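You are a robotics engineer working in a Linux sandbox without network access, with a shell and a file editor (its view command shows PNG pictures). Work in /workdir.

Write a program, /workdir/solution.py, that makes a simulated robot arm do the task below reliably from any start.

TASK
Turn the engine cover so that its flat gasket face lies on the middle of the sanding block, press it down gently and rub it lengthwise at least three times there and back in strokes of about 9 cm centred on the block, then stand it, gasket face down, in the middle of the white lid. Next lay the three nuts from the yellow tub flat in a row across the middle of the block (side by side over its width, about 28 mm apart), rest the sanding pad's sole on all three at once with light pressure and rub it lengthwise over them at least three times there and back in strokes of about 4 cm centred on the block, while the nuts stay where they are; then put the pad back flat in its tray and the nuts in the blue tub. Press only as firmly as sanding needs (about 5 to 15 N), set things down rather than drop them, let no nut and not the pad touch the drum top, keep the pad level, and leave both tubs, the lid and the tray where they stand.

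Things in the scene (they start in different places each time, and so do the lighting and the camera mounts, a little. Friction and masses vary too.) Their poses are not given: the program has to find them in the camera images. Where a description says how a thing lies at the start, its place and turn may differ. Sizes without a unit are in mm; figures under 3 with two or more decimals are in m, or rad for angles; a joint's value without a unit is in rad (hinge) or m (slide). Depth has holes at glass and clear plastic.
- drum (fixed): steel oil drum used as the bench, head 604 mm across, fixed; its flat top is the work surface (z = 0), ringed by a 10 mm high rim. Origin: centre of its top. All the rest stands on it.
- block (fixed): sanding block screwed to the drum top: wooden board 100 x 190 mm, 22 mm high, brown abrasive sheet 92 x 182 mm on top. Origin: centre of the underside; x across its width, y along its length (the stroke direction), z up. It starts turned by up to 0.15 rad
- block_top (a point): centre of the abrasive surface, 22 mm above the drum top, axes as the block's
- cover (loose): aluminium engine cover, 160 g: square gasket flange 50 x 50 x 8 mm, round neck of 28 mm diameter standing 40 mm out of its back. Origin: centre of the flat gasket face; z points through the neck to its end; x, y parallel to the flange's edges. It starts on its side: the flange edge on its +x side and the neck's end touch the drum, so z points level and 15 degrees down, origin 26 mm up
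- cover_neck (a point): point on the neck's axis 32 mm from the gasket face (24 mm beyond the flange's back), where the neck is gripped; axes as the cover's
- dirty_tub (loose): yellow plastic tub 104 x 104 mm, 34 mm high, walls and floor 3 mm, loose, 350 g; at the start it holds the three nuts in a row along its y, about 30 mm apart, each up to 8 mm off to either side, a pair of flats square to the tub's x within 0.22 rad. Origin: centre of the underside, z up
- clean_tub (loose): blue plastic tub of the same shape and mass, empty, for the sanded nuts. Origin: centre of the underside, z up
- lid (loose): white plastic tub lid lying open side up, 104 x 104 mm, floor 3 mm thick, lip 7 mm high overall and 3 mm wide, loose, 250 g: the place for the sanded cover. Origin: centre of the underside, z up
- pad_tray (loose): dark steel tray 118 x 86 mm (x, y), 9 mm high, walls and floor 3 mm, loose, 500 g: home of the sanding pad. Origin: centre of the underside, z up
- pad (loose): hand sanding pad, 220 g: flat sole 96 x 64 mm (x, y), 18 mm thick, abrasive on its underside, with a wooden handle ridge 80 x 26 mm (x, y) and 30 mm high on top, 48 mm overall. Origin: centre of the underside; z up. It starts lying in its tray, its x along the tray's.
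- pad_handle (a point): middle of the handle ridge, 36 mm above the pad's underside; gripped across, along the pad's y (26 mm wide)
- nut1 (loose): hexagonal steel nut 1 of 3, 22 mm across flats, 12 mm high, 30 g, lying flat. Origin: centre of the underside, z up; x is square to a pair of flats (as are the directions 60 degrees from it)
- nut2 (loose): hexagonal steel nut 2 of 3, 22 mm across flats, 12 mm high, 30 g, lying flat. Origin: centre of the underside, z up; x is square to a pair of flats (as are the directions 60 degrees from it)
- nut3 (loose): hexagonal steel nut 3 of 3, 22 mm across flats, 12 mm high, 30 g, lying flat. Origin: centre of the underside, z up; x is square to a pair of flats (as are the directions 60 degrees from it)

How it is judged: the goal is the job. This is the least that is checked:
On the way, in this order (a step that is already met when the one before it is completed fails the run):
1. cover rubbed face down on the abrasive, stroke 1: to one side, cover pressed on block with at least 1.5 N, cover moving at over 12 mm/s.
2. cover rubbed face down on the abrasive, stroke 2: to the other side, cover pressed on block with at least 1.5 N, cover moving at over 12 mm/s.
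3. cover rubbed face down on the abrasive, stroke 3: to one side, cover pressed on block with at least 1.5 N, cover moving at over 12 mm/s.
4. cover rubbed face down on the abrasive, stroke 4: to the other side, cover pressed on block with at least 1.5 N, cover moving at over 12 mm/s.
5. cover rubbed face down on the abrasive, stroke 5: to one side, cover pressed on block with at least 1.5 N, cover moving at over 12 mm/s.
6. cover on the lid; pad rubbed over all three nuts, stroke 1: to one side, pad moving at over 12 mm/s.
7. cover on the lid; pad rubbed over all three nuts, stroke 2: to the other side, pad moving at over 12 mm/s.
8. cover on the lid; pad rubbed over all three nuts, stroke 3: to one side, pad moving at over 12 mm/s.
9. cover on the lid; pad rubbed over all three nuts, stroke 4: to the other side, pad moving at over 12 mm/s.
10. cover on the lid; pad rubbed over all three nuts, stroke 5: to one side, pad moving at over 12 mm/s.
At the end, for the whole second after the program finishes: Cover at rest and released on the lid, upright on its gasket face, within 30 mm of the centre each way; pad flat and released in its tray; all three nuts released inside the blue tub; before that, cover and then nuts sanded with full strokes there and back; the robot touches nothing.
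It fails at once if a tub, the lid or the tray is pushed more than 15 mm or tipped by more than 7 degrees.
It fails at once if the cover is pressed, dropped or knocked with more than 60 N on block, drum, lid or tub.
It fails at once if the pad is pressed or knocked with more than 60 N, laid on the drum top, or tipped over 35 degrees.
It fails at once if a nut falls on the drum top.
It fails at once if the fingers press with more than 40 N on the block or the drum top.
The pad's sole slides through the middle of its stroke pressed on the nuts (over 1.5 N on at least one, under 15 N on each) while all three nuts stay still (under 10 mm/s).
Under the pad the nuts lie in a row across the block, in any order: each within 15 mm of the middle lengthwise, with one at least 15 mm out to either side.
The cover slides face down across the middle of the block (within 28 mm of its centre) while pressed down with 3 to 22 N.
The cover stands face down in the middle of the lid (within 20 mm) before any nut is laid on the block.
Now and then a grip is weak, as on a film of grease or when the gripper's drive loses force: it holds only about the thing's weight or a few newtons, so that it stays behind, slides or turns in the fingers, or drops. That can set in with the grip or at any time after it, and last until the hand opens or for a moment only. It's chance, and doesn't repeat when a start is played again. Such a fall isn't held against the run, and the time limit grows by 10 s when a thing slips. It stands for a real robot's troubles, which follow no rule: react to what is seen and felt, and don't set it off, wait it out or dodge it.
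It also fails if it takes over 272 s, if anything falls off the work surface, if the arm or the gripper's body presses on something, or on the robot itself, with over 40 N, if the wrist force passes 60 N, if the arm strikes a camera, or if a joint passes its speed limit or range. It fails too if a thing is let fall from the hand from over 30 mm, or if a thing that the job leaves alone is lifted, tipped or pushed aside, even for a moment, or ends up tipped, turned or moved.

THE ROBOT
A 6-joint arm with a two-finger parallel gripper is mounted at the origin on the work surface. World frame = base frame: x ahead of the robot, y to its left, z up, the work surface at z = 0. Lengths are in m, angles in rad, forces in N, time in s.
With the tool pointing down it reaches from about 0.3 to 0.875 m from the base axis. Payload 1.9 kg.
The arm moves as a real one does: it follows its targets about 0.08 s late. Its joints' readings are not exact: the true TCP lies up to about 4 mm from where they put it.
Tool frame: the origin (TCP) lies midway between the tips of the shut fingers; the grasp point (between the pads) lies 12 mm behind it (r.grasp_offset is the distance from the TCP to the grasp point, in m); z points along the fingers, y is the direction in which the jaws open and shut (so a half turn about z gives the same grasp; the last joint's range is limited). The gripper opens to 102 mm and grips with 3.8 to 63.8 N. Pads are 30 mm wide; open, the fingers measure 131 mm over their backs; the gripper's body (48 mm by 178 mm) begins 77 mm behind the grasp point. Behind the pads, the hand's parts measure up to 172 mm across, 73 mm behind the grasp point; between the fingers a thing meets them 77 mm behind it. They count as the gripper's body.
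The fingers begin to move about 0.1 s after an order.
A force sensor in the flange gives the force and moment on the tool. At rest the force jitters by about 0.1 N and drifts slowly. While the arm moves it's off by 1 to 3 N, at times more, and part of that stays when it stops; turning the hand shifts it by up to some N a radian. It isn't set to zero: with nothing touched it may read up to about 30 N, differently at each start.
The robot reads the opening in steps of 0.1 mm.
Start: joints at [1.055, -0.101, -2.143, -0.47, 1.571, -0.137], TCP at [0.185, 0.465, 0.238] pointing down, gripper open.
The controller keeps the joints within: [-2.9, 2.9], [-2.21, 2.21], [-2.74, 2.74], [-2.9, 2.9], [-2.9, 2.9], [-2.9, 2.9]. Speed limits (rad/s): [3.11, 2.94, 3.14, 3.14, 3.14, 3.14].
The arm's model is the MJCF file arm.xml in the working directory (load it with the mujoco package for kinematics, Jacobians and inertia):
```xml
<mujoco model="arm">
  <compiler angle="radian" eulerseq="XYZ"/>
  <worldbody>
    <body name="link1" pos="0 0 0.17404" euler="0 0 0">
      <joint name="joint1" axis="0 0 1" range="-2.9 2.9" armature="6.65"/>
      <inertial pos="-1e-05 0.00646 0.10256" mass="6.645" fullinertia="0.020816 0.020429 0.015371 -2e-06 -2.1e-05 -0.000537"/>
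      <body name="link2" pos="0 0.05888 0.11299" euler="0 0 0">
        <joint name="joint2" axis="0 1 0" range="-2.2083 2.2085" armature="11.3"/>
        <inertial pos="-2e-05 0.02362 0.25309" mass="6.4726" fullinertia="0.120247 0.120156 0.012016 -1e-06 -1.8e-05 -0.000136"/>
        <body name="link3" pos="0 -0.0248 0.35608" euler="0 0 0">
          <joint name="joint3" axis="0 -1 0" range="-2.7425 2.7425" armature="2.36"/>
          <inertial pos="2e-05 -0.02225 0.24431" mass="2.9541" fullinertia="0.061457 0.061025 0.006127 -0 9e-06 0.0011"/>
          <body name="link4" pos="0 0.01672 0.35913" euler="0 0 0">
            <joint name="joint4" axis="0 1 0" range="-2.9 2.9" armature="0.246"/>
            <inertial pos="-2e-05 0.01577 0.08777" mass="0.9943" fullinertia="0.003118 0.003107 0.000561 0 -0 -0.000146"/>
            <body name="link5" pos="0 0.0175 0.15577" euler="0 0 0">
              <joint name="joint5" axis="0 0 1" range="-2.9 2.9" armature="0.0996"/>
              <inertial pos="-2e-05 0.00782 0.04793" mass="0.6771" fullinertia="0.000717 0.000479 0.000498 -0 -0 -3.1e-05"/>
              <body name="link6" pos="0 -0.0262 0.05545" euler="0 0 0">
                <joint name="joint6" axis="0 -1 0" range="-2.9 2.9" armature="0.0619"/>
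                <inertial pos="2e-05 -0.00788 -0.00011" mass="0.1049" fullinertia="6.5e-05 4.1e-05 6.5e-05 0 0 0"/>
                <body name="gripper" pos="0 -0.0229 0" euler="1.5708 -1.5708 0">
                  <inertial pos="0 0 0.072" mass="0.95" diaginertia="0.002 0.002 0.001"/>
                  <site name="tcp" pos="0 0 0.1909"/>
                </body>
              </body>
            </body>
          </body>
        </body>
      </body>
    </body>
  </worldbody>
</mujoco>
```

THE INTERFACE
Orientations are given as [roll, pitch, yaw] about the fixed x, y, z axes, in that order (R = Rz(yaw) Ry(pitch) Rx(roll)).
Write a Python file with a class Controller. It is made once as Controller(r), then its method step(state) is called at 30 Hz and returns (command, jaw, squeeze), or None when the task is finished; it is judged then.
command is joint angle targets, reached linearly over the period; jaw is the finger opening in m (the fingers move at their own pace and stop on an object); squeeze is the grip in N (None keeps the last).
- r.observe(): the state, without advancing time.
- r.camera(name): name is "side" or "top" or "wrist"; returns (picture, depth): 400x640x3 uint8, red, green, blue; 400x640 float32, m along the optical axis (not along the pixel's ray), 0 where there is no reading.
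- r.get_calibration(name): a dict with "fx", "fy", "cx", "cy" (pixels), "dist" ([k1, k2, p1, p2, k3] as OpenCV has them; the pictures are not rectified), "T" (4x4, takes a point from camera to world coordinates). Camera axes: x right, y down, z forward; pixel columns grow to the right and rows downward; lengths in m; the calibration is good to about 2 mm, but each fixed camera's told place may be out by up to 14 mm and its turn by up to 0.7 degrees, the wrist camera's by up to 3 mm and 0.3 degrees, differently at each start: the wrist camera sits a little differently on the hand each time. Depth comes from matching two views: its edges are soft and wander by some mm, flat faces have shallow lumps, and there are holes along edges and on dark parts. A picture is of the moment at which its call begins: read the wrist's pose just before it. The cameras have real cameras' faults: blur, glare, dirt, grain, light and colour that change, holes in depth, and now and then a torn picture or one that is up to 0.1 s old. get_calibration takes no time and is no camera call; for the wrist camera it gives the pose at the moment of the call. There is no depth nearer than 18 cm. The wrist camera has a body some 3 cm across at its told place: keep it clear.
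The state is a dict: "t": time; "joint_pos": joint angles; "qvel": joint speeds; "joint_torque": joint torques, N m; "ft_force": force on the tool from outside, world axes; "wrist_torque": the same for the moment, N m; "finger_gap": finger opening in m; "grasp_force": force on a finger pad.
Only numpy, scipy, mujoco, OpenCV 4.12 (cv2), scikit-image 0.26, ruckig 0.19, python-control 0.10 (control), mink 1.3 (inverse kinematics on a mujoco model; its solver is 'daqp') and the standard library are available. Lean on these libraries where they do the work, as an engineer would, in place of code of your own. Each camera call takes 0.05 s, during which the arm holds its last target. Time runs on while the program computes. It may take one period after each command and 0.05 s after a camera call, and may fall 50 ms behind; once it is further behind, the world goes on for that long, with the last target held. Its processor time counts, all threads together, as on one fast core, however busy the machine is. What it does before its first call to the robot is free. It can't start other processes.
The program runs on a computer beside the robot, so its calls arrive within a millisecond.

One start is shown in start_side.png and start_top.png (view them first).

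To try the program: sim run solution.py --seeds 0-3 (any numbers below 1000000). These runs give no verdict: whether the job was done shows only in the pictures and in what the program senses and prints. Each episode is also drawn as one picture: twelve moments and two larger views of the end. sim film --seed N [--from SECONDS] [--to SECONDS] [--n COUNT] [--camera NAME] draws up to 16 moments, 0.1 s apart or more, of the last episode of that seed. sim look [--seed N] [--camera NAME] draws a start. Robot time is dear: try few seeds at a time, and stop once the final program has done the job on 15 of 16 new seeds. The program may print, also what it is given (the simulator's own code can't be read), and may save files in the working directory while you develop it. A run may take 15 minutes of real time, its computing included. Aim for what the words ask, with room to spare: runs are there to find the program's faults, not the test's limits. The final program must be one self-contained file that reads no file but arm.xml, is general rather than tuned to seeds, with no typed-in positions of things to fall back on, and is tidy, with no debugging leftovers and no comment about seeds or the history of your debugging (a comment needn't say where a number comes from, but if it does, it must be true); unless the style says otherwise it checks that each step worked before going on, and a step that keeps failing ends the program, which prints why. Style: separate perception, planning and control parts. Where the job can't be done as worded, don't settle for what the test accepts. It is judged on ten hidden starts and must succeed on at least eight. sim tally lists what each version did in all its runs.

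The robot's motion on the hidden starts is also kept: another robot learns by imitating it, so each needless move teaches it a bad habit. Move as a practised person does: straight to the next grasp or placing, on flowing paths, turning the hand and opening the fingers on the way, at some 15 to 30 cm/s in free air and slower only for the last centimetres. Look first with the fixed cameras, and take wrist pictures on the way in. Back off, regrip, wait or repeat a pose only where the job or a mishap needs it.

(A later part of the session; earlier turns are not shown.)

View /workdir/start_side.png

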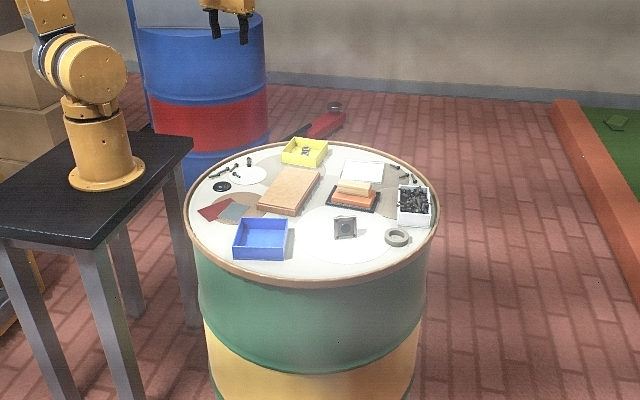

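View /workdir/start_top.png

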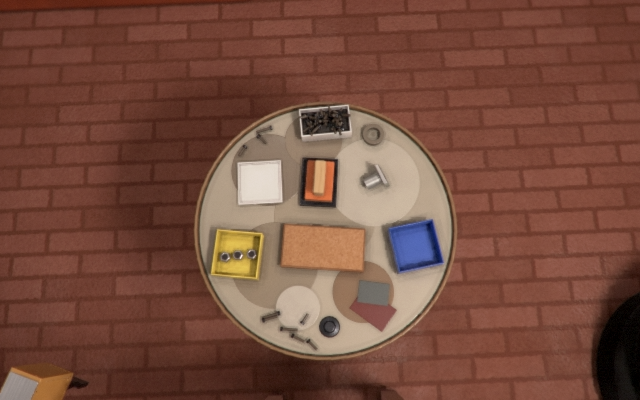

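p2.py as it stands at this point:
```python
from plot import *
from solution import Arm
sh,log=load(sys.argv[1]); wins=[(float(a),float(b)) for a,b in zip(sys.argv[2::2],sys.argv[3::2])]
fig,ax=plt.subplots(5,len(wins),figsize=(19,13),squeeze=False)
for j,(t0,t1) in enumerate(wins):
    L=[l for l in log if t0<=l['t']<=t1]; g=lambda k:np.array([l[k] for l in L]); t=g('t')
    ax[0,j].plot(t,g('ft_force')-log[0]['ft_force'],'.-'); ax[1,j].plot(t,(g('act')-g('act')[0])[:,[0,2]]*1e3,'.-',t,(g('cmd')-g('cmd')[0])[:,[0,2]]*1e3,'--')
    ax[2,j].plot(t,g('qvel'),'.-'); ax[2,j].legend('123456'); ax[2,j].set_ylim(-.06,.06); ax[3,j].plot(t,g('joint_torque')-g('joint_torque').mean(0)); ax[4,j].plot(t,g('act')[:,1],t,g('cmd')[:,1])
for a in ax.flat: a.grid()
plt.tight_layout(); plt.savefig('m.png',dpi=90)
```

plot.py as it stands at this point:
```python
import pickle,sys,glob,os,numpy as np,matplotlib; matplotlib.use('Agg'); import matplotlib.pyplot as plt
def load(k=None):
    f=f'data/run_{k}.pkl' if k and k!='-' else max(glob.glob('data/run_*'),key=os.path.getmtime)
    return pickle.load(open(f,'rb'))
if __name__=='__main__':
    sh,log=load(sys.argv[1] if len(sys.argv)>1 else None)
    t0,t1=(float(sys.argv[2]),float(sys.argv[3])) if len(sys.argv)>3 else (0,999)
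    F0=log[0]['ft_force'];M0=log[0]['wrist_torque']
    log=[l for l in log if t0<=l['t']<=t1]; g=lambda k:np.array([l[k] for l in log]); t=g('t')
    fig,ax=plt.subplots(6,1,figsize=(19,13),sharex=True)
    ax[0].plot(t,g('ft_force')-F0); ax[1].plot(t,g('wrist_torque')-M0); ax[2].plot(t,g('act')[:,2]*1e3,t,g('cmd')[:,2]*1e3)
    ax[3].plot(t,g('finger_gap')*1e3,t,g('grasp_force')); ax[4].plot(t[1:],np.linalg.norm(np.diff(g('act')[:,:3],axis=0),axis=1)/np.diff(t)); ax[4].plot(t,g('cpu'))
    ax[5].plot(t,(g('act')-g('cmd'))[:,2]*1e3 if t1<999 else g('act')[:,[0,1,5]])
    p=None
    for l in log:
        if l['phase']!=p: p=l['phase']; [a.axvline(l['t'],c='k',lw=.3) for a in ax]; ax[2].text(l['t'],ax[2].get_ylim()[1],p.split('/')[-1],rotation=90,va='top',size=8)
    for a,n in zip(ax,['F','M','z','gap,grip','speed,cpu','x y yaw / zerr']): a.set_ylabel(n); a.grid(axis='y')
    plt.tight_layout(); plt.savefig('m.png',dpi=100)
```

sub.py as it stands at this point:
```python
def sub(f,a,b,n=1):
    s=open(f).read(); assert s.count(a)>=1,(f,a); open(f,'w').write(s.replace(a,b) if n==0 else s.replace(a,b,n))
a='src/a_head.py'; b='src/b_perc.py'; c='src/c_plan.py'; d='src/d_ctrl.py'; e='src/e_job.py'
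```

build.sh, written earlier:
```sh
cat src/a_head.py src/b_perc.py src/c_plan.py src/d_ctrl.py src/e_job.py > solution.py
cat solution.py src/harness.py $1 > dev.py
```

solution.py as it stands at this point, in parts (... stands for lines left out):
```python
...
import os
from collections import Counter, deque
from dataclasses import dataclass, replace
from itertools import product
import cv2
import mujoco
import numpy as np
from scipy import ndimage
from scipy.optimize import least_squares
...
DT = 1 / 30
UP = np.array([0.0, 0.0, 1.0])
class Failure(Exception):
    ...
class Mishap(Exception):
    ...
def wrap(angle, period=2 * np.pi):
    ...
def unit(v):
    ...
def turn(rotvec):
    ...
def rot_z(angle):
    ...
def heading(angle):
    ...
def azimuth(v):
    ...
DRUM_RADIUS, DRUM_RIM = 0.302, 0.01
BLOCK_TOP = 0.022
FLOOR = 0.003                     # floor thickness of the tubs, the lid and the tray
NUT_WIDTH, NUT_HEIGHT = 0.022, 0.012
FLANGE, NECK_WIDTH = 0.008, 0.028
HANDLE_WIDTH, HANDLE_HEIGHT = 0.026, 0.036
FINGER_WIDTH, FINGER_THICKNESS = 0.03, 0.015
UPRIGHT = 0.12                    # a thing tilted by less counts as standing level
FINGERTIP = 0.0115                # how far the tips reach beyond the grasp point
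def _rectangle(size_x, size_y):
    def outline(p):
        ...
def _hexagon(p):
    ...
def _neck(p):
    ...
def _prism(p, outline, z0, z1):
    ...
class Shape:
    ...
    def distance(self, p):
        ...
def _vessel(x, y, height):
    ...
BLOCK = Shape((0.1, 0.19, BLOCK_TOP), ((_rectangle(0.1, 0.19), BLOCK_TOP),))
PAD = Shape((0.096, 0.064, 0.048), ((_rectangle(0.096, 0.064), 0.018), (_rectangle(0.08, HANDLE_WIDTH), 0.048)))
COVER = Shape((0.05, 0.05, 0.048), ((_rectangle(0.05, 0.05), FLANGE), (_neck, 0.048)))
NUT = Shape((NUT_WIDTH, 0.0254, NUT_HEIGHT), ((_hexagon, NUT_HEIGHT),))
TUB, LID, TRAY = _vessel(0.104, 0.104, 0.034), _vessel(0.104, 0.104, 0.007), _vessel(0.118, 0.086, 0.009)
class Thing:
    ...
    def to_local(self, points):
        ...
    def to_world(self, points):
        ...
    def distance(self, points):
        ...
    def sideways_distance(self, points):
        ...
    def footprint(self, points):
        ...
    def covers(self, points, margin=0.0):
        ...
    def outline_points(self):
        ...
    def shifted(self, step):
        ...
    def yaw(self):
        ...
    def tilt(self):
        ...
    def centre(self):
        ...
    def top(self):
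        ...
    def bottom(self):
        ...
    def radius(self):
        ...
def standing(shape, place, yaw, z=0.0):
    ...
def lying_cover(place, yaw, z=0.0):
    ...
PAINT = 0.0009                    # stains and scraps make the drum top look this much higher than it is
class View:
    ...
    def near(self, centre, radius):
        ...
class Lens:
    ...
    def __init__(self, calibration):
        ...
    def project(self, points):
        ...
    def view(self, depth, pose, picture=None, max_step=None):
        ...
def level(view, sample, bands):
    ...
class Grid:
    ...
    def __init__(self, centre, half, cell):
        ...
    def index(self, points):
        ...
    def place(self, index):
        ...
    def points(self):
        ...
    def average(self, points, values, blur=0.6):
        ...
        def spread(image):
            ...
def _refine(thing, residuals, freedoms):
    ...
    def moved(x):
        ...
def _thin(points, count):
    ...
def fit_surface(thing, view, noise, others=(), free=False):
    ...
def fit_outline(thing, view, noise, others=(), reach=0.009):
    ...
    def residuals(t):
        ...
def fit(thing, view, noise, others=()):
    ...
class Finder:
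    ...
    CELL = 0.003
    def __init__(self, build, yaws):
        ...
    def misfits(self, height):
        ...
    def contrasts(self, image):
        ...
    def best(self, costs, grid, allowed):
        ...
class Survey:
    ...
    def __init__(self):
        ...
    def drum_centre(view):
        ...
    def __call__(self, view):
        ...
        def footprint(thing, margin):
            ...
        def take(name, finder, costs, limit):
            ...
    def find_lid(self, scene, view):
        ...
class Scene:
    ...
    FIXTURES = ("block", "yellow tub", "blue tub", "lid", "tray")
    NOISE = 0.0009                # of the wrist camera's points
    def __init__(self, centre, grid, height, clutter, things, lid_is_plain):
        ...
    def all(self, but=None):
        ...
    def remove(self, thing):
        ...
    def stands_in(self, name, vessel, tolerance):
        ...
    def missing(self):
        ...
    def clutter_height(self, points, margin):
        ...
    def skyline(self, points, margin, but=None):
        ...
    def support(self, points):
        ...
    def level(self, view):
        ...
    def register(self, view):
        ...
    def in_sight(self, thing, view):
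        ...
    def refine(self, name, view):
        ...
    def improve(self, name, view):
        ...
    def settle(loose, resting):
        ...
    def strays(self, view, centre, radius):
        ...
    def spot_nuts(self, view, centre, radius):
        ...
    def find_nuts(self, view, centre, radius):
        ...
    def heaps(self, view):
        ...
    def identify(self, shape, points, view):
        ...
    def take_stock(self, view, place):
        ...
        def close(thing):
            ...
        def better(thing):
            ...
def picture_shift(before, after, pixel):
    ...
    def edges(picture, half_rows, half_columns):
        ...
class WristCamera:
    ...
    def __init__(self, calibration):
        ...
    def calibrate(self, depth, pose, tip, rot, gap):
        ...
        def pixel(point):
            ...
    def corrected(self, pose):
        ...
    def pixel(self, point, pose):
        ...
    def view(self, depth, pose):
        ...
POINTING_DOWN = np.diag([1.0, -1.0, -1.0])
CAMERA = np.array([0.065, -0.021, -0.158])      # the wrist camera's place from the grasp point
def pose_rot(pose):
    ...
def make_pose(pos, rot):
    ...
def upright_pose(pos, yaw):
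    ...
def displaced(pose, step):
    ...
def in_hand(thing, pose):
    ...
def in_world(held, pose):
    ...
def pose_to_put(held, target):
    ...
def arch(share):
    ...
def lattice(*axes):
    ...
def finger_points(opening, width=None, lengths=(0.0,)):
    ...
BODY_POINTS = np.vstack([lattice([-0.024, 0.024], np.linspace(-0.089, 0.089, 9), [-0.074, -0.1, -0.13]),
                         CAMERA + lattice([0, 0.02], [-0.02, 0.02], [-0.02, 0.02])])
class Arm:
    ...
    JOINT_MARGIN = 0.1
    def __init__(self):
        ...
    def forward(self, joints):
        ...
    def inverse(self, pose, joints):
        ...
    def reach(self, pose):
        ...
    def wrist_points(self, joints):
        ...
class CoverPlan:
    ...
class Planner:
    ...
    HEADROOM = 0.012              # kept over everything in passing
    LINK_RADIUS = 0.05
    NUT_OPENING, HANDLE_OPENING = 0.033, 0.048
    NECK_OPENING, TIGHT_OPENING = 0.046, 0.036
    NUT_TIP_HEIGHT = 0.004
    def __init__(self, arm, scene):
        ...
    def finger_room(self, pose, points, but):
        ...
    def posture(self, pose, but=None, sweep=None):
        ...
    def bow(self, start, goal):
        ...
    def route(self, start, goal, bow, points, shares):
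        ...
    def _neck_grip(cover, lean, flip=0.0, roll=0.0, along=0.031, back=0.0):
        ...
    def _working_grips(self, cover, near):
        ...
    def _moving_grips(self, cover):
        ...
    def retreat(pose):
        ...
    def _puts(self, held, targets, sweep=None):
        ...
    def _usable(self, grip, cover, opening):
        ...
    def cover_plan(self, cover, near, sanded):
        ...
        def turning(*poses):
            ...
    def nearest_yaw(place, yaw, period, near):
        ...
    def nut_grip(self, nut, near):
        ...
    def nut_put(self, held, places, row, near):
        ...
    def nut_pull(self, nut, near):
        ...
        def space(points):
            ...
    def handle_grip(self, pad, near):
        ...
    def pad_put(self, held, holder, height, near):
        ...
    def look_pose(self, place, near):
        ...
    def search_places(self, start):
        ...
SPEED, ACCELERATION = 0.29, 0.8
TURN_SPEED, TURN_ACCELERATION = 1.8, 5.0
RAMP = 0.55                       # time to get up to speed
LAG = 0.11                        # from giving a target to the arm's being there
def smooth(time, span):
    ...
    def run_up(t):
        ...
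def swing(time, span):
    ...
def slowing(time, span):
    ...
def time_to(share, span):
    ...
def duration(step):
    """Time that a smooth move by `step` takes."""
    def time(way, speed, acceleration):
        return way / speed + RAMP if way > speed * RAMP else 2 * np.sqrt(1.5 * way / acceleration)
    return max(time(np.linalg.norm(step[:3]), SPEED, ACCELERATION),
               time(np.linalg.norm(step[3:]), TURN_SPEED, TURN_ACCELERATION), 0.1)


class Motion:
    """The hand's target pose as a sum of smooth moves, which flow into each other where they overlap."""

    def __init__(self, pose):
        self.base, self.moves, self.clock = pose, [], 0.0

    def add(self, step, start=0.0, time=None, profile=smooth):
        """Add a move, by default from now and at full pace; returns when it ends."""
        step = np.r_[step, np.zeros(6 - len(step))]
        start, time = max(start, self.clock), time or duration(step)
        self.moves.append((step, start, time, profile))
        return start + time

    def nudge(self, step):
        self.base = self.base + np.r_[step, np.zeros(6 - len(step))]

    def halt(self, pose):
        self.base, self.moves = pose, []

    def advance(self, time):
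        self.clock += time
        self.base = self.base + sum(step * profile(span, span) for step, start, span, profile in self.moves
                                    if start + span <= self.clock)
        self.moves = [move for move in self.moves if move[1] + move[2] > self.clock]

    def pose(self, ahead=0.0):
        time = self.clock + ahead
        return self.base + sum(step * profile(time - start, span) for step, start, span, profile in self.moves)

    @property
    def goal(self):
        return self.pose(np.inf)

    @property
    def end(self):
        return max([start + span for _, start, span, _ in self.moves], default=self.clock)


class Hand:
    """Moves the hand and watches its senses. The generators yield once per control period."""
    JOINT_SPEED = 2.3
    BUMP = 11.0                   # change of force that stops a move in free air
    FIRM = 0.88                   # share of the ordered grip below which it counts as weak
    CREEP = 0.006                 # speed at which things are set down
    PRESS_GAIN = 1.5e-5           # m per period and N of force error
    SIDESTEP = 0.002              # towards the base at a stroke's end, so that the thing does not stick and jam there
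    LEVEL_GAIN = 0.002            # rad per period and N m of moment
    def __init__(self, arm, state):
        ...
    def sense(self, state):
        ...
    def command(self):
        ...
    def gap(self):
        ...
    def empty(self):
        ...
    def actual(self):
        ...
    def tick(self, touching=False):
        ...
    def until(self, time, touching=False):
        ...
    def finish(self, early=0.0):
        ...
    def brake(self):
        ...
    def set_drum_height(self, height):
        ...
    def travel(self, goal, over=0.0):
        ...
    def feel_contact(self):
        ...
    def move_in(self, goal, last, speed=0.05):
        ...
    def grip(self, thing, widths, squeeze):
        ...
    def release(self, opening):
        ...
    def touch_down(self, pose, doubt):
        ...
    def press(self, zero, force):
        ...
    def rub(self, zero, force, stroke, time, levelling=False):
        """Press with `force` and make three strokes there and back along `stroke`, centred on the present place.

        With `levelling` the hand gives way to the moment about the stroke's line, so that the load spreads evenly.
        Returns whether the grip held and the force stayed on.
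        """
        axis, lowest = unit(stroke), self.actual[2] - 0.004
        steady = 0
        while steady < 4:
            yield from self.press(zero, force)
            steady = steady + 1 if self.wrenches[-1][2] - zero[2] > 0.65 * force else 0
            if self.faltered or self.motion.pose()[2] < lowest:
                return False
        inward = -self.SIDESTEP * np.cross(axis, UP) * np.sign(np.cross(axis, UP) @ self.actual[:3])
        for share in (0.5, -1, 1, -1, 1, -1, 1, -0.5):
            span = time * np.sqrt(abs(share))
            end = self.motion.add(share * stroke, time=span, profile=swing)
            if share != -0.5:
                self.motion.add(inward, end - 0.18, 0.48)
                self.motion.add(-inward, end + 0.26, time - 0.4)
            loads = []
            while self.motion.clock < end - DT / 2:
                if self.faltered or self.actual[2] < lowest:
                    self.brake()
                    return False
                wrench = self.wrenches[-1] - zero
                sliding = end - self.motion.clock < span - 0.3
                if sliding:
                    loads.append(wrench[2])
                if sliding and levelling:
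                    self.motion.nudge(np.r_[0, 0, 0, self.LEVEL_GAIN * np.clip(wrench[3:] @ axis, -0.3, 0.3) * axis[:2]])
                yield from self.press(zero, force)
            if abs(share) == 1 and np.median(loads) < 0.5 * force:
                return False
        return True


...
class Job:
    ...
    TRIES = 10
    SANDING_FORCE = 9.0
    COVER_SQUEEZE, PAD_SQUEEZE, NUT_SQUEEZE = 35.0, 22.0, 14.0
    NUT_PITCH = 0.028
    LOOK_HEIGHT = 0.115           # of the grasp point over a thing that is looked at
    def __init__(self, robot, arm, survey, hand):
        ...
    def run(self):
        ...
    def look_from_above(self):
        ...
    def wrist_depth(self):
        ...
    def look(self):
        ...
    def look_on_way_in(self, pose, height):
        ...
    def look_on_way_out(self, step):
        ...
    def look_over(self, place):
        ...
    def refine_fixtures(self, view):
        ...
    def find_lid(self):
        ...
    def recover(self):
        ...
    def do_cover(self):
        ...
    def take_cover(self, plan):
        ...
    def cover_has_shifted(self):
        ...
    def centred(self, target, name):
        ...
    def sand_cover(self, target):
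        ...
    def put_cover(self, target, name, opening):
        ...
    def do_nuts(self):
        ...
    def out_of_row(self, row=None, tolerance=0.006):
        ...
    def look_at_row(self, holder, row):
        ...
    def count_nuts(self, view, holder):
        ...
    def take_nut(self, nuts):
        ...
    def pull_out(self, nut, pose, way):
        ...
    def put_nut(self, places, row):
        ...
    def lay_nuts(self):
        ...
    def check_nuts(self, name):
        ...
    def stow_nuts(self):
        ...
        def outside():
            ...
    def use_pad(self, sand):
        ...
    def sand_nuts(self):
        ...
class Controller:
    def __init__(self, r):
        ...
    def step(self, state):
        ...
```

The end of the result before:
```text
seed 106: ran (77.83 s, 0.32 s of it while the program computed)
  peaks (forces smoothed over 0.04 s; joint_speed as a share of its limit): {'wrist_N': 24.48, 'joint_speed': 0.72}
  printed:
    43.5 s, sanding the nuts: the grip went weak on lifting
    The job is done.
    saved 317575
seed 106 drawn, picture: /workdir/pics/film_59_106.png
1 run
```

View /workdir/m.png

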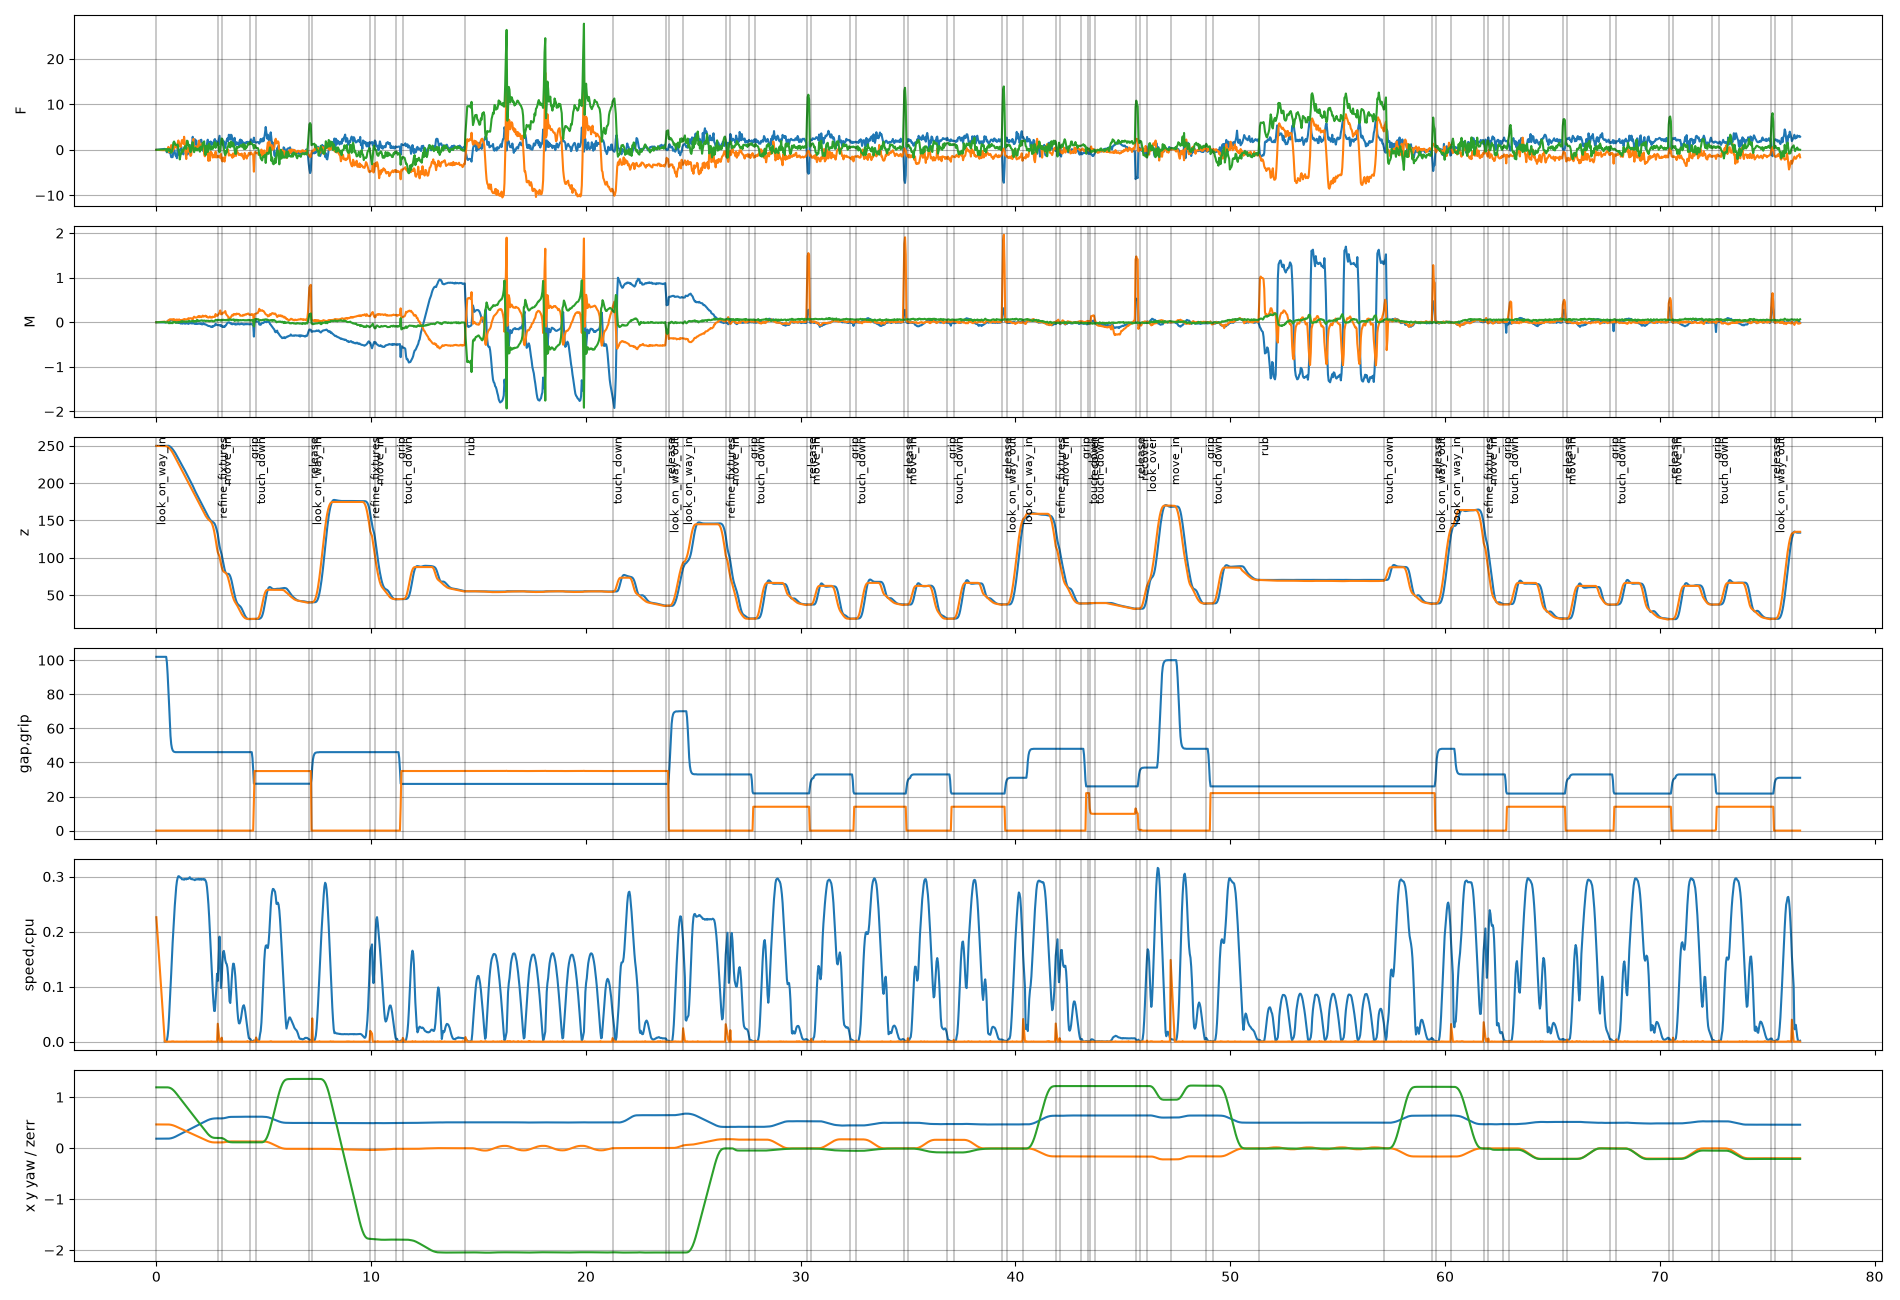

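```bash
cd /workdir && python p2.py 317575 16.8 20.4; python - <<'E'
from plot import *
sh,log=load(317575); print([l['cmd'] for l in log if 18<l['t']<18.04],[l['joint_pos'] for l in log if 18<l['t']<18.04])
E
```

View /workdir/m.png

```text
[array([ 0.50345344,  0.0387109 ,  0.05443273, -0.92851662,  0.47854294,
       -2.04667554])] [array([ 0.24755674,  0.67501462, -1.62144803,  0.12219861,  0.85993667,
        2.62179233])]
```

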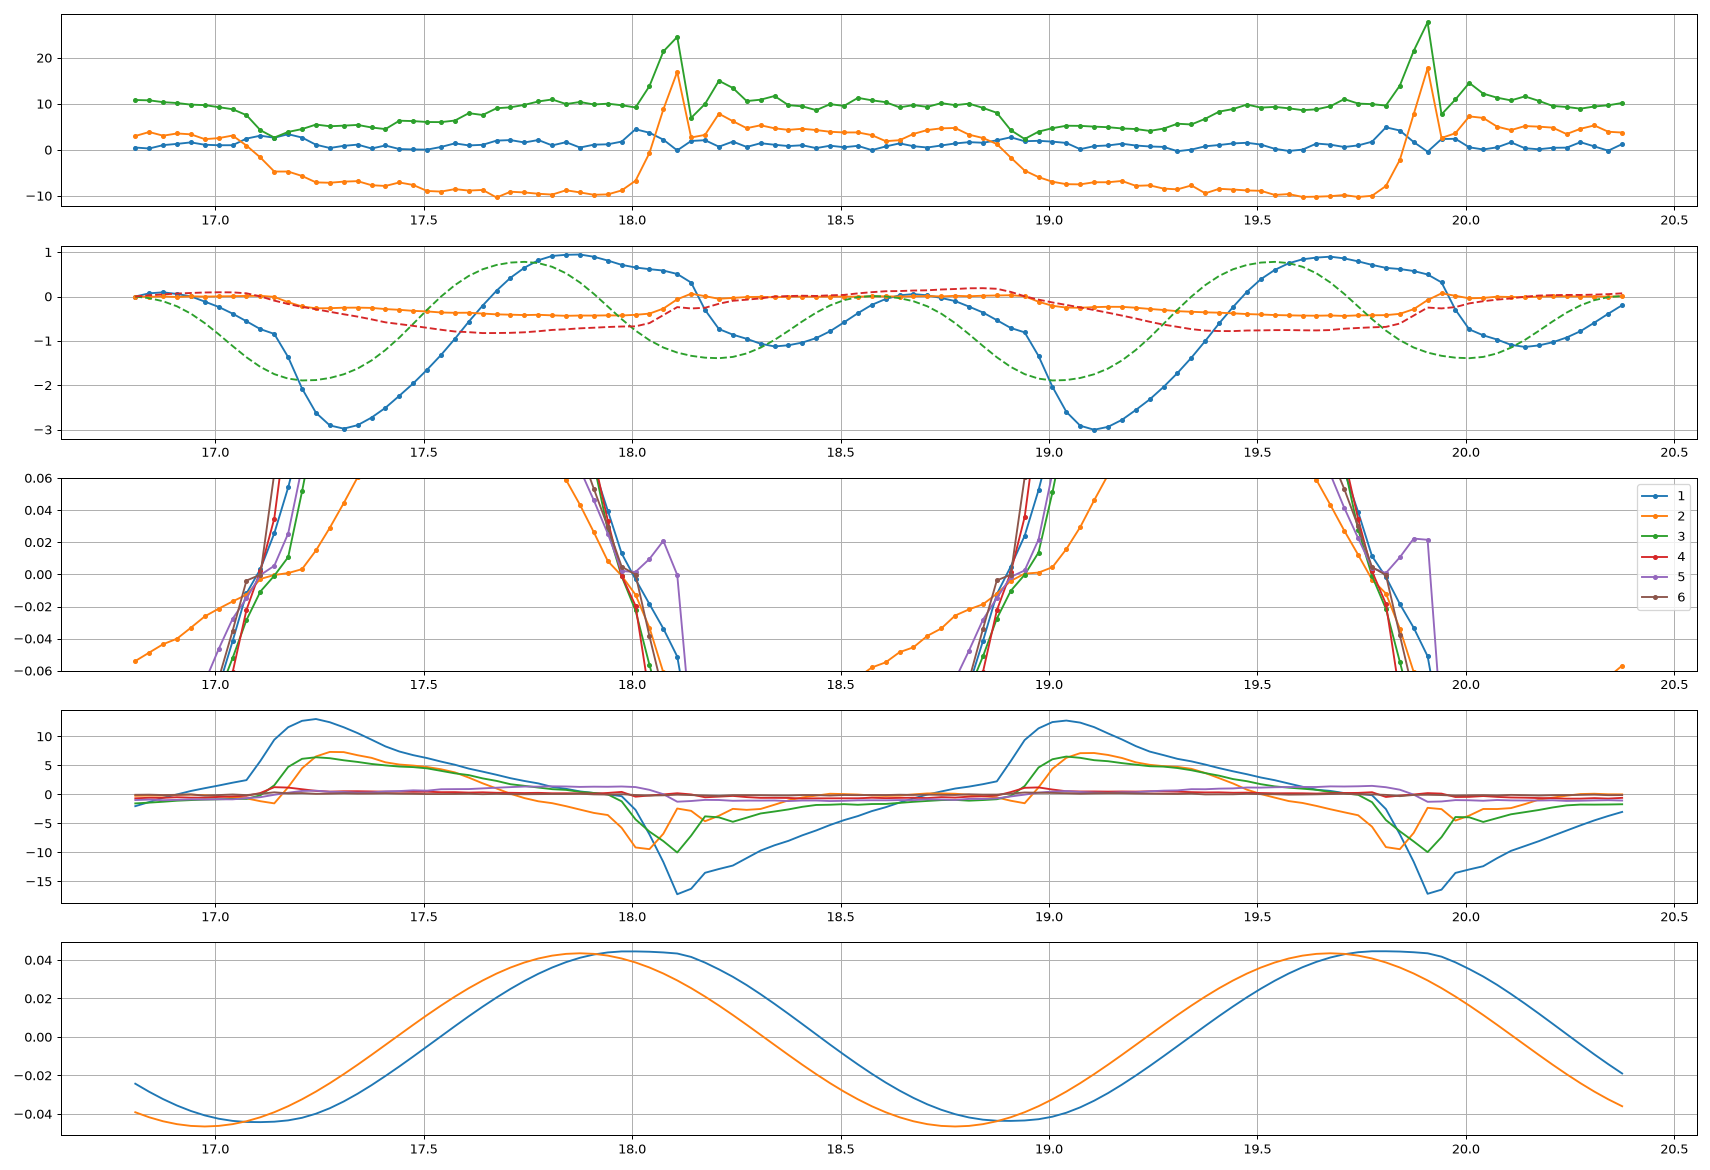

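```bash
cd /workdir && cat > t18.py <<'E'
import pickle,glob,numpy as np
from solution import pose_rot
np.set_printoptions(precision=2,suppress=True,linewidth=170)
for f in sorted(glob.glob('data/run_*')):
    sh,log=pickle.load(open(f,'rb'))
    idx=[i for i,l in enumerate(log) if l['phase'].endswith('sand_cover/rub')]
    if not idx: continue
    seg=max(np.split(idx,np.flatnonzero(np.diff(idx)>1)+1),key=len)
    if len(seg)<150: continue
    z0=np.median([log[i]['ft_force'][2] for i in range(seg[0]-8,seg[0]-2)]); seg=seg[40:]
    F=np.array([log[i]['ft_force'][2] for i in seg])-z0; c=np.array([log[i]['cmd'] for i in seg]); v=np.gradient(c[:,1]); v/=abs(v).max()
    y=c[:,1]-c[:,1].mean(); need=c[:-3,2]*1e3+(F[3:]-8.5)/15; A=np.c_[np.sign(v),y/.045,np.ones(len(v)),np.arange(len(v))][:-3]; m=abs(v[:-3])>.6
    k=np.linalg.lstsq(A[m],need[m],rcond=None)[0]
    print(f[9:15],pose_rot(c[0])[:,2],'step %.2f slope %.2f'%(2*k[0],k[1]),'max %.0f'%F.max(),'y at max %.0f'%(y[F.argmax()]*1e3))
E
python t18.py
```

```text
302668 [ 0.  0. -1.] step -0.23 slope -0.14 max 16 y at max 30
310579 [-0.47 -0.77 -0.42] step -0.70 slope 0.08 max 22 y at max 34
314636 [ 0.  0. -1.] step -0.20 slope -0.17 max 14 y at max 31
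317575 [-0.4  -0.77 -0.5 ] step -0.68 slope -0.20 max 28 y at max 31
321990 [-0.06 -0.91 -0.42] step 0.11 slope -0.09 max 21 y at max 34
326203 [-0.16  0.85 -0.5 ] step 0.31 slope 0.05 max 17 y at max -35
326325 [-0.19  0.92 -0.34] step 0.41 slope -0.07 max 19 y at max -35
327467 [ 0.    0.91 -0.42] step 0.04 slope -0.07 max 16 y at max -35
343813 [-0.25  0.87 -0.42] step 0.35 slope -0.14 max 16 y at max -34
345619 [ 0.  0. -1.] step -0.08 slope -0.05 max 13 y at max 28
```

```bash
cd /workdir && python - <<'E'
from sub import *
sub(d,'''    LEVEL_GAIN''','''    GIVE = 0.0007                 # how much more a leaning hand gives way when it pulls a thing than when it pushes it
    LEVEL_GAIN''')
sub(d,'''                self.motion.add(-inward, end + 0.26, time - 0.4)
''','''                self.motion.add(-inward, end + 0.26, time - 0.4)
                pushing = -np.sign(share) * axis @ pose_rot(self.motion.goal)[:, 2]
                self.motion.add(self.GIVE * pushing * UP, end - 0.05 * np.sign(pushing), 0.15)
''')
E
sh build.sh h_stop.py; sim run dev.py --seeds 106,2 2>&1 | tail -12; python p2.py 317575 14 21.5; python t18.py
```

View /workdir/m.png

```text
  peaks (forces smoothed over 0.04 s; joint_speed as a share of its limit): {'wrist_N': 16.25, 'joint_speed': 0.72}
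  printed:
    saved 317575
seed 2: ran (29.95 s, 0.48 s of it while the program computed)
  peaks (forces smoothed over 0.04 s; joint_speed as a share of its limit): {'wrist_N': 16.47, 'joint_speed': 0.62}
  printed:
    8.0 s, sanding the cover: the cover has shifted in the fingers
    16.0 s, sanding the cover: the cover slipped while it was rubbed
    saved 326325
seed 2 drawn, picture: /workdir/pics/film_61_2.png
seed 106 drawn, picture: /workdir/pics/film_61_106.png
2 run
302668 [ 0.  0. -1.] step -0.23 slope -0.14 max 16 y at max 30
310579 [-0.47 -0.77 -0.42] step -0.70 slope 0.08 max 22 y at max 34
314636 [ 0.  0. -1.] step -0.20 slope -0.17 max 14 y at max 31
317575 [-0.4  -0.77 -0.5 ] step -0.94 slope -0.04 max 17 y at max 35
321990 [-0.06 -0.91 -0.42] step 0.11 slope -0.09 max 21 y at max 34
326203 [-0.16  0.85 -0.5 ] step 0.31 slope 0.05 max 17 y at max -35
326325 [ 0.  0. -1.] step -0.12 slope -0.17 max 12 y at max 10
327467 [ 0.    0.91 -0.42] step 0.04 slope -0.07 max 16 y at max -35
343813 [-0.25  0.87 -0.42] step 0.35 slope -0.14 max 16 y at max -34
345619 [ 0.  0. -1.] step -0.08 slope -0.05 max 13 y at max 28
```

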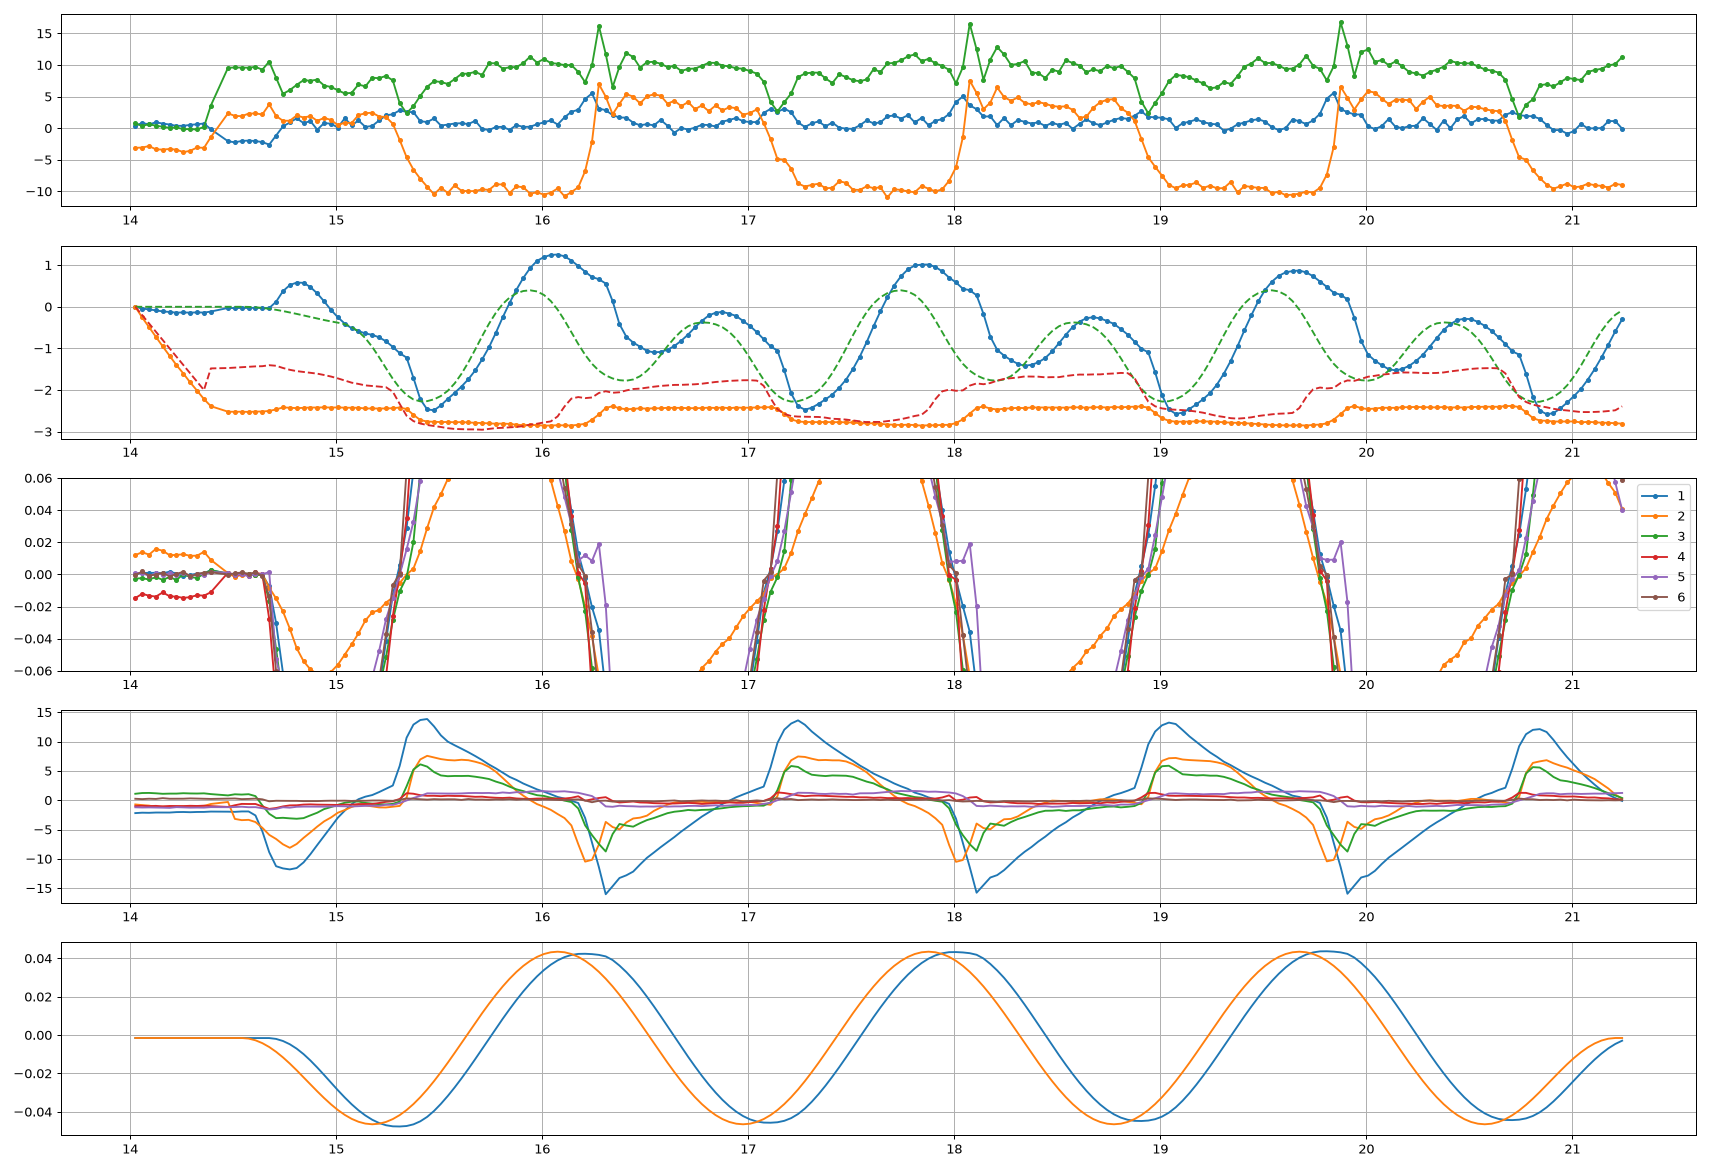

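```bash
cd /workdir && python plot.py 326325 3 24; python - <<'E'
import pickle,numpy as np,cv2
sh,log=pickle.load(open('data/run_326325.pkl','rb')); w=[s for s in sh if s['st']['grasp_force']>3]
r=[]
for s in w:
    i=cv2.resize(s['im'][150:300,305:430,::-1],None,fx=2,fy=2); cv2.putText(i,'%.1f'%s['st']['t'],(3,15),0,.5,(0,255,255),1); r.append(i)
r=np.hstack(r); m=cv2.imread('m.png'); pad=np.zeros((r.shape[0],m.shape[1],3),np.uint8); pad[:,:min(r.shape[1],m.shape[1])]=r[:,:m.shape[1]]; cv2.imwrite('m.png',np.vstack([m,pad]))
E
```

View /workdir/m.png

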